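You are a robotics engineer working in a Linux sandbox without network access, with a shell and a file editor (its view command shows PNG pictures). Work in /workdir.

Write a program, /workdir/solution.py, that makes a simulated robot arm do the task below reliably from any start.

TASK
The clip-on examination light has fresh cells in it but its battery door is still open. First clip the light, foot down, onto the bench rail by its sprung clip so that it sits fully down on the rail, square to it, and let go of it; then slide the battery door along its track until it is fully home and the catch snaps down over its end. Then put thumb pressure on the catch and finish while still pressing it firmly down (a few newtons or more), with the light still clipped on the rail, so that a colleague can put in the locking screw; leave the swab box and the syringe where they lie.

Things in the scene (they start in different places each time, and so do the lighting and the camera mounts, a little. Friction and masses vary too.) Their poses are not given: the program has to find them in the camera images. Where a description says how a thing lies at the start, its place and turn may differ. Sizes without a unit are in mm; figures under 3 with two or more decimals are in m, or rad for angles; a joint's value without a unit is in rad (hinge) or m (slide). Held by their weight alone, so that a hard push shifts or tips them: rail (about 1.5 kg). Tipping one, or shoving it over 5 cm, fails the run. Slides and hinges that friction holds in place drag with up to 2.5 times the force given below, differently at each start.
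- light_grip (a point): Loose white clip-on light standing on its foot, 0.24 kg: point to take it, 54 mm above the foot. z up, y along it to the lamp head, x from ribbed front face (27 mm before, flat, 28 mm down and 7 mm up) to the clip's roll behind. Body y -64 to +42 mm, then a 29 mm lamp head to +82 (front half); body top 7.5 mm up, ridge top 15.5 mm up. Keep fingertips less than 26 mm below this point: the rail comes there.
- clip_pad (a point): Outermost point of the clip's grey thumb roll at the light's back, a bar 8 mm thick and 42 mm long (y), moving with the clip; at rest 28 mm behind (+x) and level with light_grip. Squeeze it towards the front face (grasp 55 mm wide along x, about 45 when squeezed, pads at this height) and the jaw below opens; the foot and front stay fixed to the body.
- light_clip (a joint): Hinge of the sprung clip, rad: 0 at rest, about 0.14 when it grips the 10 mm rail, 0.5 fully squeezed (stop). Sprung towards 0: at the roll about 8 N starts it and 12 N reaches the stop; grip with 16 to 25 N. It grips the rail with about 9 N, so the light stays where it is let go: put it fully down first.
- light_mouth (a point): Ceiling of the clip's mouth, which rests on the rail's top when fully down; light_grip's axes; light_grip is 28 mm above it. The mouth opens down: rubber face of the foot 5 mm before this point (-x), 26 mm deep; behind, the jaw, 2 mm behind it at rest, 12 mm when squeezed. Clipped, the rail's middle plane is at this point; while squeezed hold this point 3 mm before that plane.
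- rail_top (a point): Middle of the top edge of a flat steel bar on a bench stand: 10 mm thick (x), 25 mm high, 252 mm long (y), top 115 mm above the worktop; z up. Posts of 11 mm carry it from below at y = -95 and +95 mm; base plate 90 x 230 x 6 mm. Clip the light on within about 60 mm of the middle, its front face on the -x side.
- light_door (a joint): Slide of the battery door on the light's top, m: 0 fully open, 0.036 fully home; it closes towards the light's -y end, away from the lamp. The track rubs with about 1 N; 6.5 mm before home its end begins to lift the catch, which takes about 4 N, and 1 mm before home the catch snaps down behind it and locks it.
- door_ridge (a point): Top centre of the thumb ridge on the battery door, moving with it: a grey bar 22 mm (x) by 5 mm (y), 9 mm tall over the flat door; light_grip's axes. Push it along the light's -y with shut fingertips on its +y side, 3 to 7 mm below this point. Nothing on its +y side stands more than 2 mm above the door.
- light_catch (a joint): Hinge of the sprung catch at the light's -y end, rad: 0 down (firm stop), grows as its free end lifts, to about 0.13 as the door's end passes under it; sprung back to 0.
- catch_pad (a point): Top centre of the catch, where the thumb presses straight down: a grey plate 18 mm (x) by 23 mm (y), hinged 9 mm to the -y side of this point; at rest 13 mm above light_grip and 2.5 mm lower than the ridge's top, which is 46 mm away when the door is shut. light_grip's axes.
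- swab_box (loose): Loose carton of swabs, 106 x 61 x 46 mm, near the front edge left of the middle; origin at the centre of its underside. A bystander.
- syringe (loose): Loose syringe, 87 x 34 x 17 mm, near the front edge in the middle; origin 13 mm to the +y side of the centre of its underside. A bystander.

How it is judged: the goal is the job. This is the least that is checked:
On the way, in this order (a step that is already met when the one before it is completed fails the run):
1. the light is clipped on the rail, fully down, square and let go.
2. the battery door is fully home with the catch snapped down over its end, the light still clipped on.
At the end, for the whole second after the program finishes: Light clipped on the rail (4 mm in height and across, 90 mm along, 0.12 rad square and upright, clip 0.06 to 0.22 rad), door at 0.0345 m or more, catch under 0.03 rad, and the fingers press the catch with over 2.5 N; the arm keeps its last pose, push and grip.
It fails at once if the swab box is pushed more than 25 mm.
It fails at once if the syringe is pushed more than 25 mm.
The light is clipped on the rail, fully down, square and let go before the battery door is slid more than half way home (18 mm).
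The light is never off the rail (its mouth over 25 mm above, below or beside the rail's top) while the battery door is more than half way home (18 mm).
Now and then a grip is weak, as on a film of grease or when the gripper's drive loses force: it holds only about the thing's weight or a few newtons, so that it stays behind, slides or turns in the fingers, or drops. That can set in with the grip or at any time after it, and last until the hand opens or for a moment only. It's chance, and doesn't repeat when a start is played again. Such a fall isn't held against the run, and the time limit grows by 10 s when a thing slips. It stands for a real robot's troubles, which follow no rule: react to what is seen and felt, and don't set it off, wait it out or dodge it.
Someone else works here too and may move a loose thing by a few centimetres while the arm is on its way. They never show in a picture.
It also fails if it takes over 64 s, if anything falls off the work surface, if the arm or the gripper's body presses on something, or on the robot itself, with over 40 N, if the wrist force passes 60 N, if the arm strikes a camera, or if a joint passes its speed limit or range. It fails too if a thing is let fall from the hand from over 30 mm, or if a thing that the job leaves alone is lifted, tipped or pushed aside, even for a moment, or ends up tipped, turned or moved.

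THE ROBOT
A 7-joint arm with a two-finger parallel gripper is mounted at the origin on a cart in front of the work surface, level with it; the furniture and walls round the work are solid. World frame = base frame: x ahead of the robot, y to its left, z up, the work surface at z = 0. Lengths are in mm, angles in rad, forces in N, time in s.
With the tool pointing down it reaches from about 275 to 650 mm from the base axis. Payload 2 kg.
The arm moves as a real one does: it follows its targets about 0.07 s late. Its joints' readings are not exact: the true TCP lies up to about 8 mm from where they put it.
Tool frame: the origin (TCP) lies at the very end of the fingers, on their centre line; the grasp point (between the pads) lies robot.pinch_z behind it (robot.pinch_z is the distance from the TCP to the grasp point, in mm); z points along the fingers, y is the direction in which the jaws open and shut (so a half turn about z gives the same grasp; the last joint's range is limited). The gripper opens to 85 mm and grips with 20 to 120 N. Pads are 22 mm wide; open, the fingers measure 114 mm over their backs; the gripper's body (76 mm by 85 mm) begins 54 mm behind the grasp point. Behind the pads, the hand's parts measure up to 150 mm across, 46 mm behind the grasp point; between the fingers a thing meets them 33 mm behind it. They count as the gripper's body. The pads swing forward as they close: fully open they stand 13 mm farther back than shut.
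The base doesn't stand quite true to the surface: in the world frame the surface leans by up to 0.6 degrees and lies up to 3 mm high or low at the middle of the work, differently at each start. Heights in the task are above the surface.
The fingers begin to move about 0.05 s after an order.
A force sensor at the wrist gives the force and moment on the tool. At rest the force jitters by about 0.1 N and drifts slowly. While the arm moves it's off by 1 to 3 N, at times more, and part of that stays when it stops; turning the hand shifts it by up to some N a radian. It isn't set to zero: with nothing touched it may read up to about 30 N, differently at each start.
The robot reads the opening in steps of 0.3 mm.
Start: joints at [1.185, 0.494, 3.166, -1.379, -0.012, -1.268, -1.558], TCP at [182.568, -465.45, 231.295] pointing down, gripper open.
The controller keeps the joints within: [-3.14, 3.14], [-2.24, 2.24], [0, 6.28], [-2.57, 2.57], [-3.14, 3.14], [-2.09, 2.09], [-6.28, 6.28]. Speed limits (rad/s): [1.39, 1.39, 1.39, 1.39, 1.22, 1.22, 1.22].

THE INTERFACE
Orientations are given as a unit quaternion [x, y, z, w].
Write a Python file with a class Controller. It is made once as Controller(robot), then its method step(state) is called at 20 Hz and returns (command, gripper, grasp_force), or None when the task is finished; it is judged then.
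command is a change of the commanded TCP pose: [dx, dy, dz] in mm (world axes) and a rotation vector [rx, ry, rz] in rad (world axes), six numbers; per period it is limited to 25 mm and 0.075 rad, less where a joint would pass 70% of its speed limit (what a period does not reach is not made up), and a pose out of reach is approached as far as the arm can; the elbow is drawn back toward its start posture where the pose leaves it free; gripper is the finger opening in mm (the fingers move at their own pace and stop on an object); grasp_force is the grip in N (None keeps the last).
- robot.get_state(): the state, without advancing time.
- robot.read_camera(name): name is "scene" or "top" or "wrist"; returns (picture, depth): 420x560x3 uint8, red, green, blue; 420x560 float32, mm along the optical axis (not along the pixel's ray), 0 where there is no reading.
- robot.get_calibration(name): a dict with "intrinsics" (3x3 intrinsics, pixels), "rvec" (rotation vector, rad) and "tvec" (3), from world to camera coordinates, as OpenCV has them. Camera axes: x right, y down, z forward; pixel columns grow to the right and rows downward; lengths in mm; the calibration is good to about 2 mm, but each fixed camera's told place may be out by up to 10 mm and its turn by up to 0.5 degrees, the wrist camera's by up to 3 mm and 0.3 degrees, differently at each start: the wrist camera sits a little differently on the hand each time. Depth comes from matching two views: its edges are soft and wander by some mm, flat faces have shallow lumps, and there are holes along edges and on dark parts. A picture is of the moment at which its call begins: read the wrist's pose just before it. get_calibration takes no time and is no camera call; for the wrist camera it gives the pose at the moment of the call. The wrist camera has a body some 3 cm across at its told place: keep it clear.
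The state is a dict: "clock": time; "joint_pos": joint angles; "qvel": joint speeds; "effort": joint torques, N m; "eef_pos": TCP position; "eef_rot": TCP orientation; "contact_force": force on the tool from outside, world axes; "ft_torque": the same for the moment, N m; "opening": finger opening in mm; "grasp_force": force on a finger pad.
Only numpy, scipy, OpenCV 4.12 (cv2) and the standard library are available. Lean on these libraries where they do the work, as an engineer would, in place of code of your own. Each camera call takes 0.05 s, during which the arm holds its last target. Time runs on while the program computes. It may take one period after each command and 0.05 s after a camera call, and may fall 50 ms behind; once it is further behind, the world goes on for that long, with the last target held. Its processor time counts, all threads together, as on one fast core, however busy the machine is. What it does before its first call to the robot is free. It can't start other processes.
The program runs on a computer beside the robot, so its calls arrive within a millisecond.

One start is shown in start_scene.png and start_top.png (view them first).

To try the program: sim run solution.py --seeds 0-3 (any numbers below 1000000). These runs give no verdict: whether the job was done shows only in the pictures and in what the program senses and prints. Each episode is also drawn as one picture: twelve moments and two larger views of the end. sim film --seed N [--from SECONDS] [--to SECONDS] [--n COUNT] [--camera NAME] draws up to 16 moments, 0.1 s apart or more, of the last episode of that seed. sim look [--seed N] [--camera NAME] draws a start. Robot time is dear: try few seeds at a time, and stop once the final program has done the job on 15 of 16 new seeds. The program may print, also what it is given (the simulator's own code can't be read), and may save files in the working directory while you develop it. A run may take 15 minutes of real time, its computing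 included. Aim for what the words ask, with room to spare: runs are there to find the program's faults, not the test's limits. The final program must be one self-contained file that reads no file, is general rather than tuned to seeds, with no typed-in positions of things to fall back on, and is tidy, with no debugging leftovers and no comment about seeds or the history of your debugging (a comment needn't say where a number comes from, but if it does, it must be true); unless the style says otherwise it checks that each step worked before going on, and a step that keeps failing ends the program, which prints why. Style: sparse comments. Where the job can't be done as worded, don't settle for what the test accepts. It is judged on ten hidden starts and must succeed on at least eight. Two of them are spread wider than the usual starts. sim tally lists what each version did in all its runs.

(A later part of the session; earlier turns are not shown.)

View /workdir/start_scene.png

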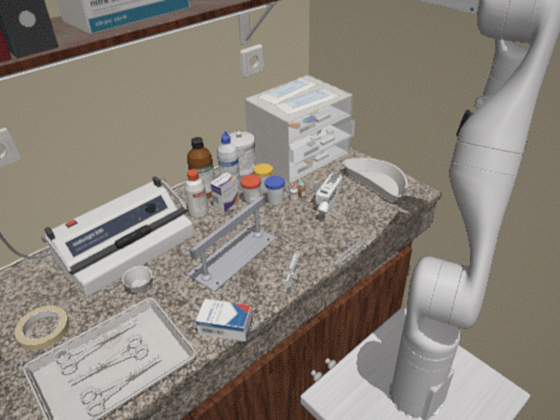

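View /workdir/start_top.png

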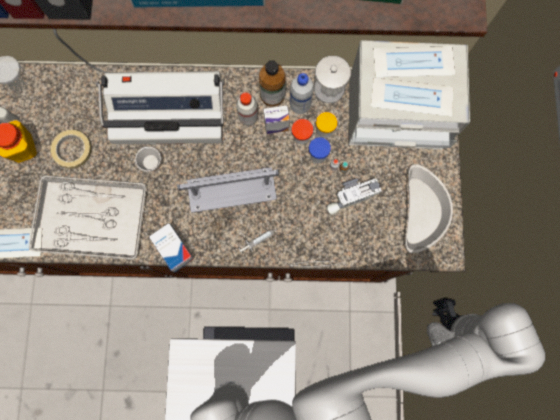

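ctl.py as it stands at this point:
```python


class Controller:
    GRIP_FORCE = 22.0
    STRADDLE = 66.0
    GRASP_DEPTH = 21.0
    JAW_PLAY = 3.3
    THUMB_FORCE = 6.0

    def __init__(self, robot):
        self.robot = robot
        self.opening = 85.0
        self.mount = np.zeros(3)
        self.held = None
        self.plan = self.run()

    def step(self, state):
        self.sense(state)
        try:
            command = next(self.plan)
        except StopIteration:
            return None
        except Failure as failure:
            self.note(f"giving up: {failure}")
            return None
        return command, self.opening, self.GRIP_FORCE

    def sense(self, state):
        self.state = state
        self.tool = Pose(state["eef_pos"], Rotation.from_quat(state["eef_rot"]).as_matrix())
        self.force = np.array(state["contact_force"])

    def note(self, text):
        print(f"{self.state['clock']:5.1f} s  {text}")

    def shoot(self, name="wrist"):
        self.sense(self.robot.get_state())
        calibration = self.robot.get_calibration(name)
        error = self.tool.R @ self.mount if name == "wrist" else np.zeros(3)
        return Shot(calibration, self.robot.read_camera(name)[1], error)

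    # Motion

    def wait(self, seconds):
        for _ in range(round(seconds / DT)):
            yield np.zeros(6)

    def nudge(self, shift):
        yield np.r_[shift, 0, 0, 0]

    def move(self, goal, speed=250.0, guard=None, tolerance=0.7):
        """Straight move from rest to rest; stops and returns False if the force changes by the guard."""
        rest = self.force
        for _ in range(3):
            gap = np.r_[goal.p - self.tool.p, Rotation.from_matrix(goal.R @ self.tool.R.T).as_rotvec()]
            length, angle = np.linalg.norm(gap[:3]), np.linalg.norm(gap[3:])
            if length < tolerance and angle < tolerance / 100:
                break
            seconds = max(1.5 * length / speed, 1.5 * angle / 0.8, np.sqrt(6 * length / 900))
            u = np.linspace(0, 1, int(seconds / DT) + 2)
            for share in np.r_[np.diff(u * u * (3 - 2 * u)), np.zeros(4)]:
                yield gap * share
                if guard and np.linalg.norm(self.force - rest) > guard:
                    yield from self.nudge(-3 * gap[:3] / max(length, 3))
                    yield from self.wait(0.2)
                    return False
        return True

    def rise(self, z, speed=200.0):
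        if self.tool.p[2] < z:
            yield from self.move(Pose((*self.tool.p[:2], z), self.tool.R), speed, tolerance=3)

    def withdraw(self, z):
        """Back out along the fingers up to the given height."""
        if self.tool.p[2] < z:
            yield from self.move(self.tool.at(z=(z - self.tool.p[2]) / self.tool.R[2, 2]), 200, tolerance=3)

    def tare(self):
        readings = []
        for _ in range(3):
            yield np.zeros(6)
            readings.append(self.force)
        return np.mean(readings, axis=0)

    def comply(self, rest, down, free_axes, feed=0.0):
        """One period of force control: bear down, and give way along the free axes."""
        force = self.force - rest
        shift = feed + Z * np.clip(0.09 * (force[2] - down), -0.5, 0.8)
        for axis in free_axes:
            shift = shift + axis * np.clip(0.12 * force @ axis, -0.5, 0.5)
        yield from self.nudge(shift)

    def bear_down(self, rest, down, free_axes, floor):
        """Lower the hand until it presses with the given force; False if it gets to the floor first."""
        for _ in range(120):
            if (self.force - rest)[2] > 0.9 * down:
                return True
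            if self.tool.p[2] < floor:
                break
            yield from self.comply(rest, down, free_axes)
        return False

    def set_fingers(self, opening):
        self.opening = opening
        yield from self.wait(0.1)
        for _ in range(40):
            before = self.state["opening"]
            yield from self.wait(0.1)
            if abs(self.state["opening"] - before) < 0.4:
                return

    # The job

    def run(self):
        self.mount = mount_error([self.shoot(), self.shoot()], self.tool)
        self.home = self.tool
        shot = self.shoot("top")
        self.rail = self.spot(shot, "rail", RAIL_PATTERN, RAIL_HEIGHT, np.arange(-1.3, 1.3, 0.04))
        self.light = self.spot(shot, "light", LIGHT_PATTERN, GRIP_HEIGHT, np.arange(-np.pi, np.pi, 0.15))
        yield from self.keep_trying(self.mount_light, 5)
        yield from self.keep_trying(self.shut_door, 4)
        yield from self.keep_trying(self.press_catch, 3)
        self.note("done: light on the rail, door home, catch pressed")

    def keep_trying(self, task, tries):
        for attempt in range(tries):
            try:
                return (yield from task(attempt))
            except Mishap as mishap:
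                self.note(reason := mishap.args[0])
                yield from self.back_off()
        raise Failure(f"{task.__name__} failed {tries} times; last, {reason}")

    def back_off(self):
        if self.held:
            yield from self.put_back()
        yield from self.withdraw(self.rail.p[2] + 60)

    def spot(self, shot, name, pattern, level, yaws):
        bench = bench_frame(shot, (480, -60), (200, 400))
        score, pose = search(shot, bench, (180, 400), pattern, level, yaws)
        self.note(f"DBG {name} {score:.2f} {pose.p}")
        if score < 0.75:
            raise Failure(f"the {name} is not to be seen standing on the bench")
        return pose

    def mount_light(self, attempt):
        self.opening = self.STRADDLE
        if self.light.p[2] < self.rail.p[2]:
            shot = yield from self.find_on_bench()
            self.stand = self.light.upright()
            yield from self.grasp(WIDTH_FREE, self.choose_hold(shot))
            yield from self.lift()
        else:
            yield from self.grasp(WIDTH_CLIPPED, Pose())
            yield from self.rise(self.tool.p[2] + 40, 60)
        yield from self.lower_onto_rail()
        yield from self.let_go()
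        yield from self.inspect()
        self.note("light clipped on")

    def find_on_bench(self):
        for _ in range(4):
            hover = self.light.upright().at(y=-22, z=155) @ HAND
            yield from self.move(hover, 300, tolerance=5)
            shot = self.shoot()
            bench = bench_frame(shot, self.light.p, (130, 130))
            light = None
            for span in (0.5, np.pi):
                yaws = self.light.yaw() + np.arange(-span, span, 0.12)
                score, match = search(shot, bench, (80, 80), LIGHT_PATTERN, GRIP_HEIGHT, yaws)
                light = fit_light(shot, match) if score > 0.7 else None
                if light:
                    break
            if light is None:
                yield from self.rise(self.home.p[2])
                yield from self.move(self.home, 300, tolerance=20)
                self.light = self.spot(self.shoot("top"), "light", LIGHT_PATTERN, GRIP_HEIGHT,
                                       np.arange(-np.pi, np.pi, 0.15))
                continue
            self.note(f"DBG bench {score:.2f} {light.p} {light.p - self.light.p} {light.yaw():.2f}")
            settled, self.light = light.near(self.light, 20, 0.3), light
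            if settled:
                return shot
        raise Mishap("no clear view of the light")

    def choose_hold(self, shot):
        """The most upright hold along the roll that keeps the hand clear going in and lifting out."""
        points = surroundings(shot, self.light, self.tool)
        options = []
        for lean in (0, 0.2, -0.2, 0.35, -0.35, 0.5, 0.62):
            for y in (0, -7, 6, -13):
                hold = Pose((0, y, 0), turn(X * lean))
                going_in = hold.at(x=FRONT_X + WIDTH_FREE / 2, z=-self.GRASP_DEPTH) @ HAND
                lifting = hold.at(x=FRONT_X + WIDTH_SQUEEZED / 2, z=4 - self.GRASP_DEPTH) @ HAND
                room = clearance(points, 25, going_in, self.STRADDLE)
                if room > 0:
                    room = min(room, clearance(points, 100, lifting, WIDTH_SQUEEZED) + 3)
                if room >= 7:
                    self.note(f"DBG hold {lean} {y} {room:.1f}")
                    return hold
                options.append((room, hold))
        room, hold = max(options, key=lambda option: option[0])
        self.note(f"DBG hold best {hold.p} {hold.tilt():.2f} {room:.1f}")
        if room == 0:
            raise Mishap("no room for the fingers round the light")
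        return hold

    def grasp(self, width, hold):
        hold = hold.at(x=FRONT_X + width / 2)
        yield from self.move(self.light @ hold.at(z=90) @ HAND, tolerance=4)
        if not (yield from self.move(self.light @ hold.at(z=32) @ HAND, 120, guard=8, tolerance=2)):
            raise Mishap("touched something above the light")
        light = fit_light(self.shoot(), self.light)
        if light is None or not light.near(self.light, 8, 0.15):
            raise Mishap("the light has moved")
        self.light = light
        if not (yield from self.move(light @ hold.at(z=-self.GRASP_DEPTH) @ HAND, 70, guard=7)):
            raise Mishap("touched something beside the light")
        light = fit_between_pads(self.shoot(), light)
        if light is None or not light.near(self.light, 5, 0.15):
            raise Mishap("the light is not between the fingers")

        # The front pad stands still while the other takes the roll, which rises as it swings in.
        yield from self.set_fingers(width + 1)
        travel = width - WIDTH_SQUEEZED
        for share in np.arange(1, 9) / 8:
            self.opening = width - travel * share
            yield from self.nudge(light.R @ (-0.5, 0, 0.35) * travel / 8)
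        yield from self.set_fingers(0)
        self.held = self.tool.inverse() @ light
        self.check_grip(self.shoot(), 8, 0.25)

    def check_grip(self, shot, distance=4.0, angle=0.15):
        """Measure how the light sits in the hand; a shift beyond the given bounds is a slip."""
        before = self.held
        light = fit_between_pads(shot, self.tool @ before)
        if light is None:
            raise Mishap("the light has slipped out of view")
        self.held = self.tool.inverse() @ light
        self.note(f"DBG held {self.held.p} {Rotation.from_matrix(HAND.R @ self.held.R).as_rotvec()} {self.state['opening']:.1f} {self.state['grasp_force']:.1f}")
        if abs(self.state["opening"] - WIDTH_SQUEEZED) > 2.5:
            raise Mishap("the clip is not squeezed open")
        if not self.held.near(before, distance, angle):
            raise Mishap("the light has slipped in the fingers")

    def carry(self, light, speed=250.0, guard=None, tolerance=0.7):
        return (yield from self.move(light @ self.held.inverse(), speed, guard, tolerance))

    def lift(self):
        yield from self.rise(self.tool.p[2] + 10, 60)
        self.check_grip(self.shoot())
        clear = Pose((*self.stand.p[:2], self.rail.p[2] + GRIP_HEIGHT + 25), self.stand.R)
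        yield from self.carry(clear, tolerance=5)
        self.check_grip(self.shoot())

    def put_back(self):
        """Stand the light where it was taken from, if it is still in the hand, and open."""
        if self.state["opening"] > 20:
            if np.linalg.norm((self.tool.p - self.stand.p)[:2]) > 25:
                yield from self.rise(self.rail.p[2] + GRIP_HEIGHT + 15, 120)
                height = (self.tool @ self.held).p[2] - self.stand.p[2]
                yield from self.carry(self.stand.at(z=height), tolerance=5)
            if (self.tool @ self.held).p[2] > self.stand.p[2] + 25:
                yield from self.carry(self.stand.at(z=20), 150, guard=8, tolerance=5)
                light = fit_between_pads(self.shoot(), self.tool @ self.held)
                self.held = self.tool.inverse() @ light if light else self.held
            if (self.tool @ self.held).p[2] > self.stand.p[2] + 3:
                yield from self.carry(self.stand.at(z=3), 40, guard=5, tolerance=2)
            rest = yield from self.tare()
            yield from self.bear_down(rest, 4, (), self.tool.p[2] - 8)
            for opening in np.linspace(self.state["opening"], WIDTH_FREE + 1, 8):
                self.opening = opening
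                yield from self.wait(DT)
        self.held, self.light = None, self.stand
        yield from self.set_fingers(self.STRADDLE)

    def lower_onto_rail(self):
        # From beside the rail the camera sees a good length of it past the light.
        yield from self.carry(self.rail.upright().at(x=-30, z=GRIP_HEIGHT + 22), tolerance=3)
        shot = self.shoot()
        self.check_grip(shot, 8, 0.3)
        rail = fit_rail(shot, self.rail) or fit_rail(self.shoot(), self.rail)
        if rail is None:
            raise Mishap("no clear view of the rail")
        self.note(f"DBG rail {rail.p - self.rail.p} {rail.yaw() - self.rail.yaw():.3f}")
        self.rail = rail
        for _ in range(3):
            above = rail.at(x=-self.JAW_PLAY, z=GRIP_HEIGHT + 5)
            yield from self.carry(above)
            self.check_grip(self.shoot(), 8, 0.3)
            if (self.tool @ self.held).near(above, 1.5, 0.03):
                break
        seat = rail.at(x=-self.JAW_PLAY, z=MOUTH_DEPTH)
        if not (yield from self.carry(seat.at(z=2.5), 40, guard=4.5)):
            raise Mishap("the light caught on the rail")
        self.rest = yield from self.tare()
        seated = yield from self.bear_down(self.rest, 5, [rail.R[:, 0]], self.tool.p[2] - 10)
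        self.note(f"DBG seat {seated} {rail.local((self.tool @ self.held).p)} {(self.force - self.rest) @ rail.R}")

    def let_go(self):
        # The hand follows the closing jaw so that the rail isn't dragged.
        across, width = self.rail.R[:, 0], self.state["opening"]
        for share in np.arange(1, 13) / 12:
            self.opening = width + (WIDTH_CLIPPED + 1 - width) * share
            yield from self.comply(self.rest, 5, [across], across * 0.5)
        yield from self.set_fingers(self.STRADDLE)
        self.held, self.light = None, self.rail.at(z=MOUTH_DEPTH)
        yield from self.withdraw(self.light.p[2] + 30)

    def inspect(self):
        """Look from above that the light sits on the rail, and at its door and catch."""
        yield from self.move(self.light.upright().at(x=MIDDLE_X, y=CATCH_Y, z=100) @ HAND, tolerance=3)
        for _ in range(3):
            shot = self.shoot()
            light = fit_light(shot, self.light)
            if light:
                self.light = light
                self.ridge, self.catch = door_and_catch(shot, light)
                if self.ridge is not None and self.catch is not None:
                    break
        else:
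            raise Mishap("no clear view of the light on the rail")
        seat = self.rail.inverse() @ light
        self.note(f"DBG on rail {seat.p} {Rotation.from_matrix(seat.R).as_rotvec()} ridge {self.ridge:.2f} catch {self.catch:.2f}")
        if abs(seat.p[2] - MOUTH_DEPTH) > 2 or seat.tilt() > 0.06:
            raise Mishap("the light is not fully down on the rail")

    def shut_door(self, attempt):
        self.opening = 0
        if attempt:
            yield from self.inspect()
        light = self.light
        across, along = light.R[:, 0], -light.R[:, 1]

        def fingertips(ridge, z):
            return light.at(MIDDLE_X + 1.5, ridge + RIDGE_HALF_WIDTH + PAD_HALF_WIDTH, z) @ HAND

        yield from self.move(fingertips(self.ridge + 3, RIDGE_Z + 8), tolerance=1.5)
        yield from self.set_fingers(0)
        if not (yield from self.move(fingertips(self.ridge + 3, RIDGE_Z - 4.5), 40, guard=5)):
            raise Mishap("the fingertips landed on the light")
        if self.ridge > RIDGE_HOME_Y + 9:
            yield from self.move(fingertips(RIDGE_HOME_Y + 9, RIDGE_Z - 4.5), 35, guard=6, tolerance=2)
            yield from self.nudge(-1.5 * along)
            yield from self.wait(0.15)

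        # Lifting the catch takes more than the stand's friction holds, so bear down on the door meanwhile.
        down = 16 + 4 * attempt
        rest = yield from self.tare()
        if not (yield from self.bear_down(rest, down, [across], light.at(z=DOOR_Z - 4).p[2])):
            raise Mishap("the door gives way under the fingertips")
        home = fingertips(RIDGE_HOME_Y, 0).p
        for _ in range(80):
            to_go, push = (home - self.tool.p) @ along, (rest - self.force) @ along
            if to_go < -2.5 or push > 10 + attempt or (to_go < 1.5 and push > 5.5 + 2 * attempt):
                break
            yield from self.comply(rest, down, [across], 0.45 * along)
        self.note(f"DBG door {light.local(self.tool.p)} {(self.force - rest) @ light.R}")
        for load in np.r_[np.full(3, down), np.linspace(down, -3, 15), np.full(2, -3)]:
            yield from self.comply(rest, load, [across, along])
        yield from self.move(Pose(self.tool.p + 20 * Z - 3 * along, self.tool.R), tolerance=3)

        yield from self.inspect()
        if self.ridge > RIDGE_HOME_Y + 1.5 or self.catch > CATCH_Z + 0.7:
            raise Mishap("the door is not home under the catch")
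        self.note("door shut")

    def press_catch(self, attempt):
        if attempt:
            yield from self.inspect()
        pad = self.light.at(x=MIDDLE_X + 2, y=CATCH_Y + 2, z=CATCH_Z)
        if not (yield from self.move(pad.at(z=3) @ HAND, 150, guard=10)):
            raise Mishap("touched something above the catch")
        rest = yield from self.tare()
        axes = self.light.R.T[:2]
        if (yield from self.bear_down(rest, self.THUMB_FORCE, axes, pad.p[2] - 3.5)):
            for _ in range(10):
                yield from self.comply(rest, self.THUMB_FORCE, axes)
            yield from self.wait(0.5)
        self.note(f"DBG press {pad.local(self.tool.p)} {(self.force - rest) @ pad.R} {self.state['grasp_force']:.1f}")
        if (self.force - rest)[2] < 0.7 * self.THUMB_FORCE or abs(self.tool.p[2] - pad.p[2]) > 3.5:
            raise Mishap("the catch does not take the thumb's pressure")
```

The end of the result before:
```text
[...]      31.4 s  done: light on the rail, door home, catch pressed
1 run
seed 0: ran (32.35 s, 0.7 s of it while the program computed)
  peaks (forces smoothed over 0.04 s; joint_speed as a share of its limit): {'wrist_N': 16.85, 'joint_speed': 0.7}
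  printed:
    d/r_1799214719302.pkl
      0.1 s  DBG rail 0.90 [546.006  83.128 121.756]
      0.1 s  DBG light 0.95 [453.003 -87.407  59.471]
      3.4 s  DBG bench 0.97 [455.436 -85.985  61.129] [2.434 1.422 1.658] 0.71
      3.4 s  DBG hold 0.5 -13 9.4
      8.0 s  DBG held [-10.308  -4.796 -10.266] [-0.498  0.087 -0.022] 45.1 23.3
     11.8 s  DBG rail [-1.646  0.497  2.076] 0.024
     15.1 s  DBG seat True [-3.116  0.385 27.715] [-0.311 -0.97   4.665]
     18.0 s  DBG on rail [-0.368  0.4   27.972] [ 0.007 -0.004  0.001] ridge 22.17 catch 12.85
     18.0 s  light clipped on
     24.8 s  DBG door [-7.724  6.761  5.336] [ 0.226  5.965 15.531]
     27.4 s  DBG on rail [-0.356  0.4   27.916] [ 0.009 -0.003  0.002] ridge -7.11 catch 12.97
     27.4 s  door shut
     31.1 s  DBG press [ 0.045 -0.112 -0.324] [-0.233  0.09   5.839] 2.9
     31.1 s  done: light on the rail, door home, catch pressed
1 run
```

```bash
cd /workdir; python3 - <<'E'
s=open('ctl.py').read()
a=s.index("        yield from self.move(self.light @ hold.at(z=90)"); b=s.index("        if not (yield from self.move(light @ hold.at(z=-self")
s=s[:a]+'''        for height, speed, guard in ((90, 250, None), (32, 120, 8)):
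            if not (yield from self.move(self.light @ hold.at(z=height) @ HAND, speed, guard, tolerance=3)):
                raise Mishap("touched something above the light")
            light = fit_light(self.shoot(), self.light)
            if light is None or not light.near(self.light, 6, 0.12):
                raise Mishap("the light has moved")
            self.light = light
'''+s[b:]
open('ctl.py','w').write(s)
E
cat per.py ctl.py dbg.py > dev.py; sim run dev.py --seeds 11-22 > o.txt; grep -v -e DBG -e drawn -e printed o.txt
```

```text
seed 11: ran (32.17 s, 0.78 s of it while the program computed)
  peaks (forces smoothed over 0.04 s; joint_speed as a share of its limit): {'wrist_N': 16.76, 'joint_speed': 0.7}
    d/r_1799214777867.pkl
     18.2 s  light clipped on
     27.4 s  door shut
     30.9 s  done: light on the rail, door home, catch pressed
seed 12: ran (31.89 s, 0.74 s of it while the program computed)
  peaks (forces smoothed over 0.04 s; joint_speed as a share of its limit): {'wrist_N': 16.91, 'joint_speed': 0.7}
    d/r_1799214777739.pkl
     17.6 s  light clipped on
     27.1 s  door shut
     30.6 s  done: light on the rail, door home, catch pressed
seed 13: ran (33.99 s, 0.74 s of it while the program computed)
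  peaks (forces smoothed over 0.04 s; joint_speed as a share of its limit): {'wrist_N': 16.73, 'joint_speed': 0.7}; upsets: ['light was moved 32 mm at 2.6 s']
    d/r_1799214777773.pkl
     18.9 s  light clipped on
     29.0 s  door shut
     32.7 s  done: light on the rail, door home, catch pressed
seed 14: ran (31.87 s, 0.72 s of it while the program computed)
  peaks (forces smoothed over 0.04 s; joint_speed as a share of its limit): {'wrist_N': 17.19, 'joint_speed': 0.7}
    d/r_1799214777705.pkl
     17.3 s  light clipped on
     26.9 s  door shut
     30.6 s  done: light on the rail, door home, catch pressed
seed 15: ran (31.22 s, 0.72 s of it while the program computed)
  peaks (forces smoothed over 0.04 s; joint_speed as a share of its limit): {'wrist_N': 16.83, 'joint_speed': 0.69}
    d/r_1799214830095.pkl
     17.0 s  light clipped on
     26.4 s  door shut
     29.9 s  done: light on the rail, door home, catch pressed
seed 16: ran (32.05 s, 0.65 s of it while the program computed)
  peaks (forces smoothed over 0.04 s; joint_speed as a share of its limit): {'wrist_N': 16.74, 'joint_speed': 0.7}; upsets: ['light was moved 20 mm at 1.7 s']
    d/r_1799214830542.pkl
     17.6 s  light clipped on
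     27.2 s  door shut
     30.8 s  done: light on the rail, door home, catch pressed
seed 17: ran (32.46 s, 0.76 s of it while the program computed)
  peaks (forces smoothed over 0.04 s; joint_speed as a share of its limit): {'wrist_N': 16.64, 'joint_speed': 0.7}
    d/r_1799214832347.pkl
     17.8 s  light clipped on
     27.5 s  door shut
     31.2 s  done: light on the rail, door home, catch pressed
seed 18: ran (32.39 s, 0.69 s of it while the program computed)
  peaks (forces smoothed over 0.04 s; joint_speed as a share of its limit): {'wrist_N': 16.94, 'joint_speed': 0.7}; upsets: ['light was moved 35 mm at 2.6 s']
    d/r_1799214836983.pkl
     18.3 s  light clipped on
     27.5 s  door shut
     31.1 s  done: light on the rail, door home, catch pressed
seed 19: ran (31.71 s, 0.61 s of it while the program computed)
  peaks (forces smoothed over 0.04 s; joint_speed as a share of its limit): {'wrist_N': 17.06, 'joint_speed': 0.7}
    d/r_1799214883694.pkl
     17.2 s  light clipped on
     26.8 s  door shut
     30.4 s  done: light on the rail, door home, catch pressed
seed 20: ran (32.34 s, 0.69 s of it while the program computed)
  peaks (forces smoothed over 0.04 s; joint_speed as a share of its limit): {'wrist_N': 16.97, 'joint_speed': 0.7}; upsets: ['light was moved 26 mm at 1.9 s']
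    d/r_1799214885132.pkl
     18.2 s  light clipped on
     27.5 s  door shut
     31.0 s  done: light on the rail, door home, catch pressed
seed 21: ran (32.07 s, 0.62 s of it while the program computed)
  peaks (forces smoothed over 0.04 s; joint_speed as a share of its limit): {'wrist_N': 17.1, 'joint_speed': 0.7}
    d/r_1799214885803.pkl
     17.6 s  light clipped on
     27.2 s  door shut
     30.8 s  done: light on the rail, door home, catch pressed
seed 22: ran (32.0 s, 0.75 s of it while the program computed)
  peaks (forces smoothed over 0.04 s; joint_speed as a share of its limit): {'wrist_N': 16.98, 'joint_speed': 0.7}
    d/r_1799214888636.pkl
     17.3 s  light clipped on
     26.9 s  door shut
     30.7 s  done: light on the rail, door home, catch pressed
12 run
```

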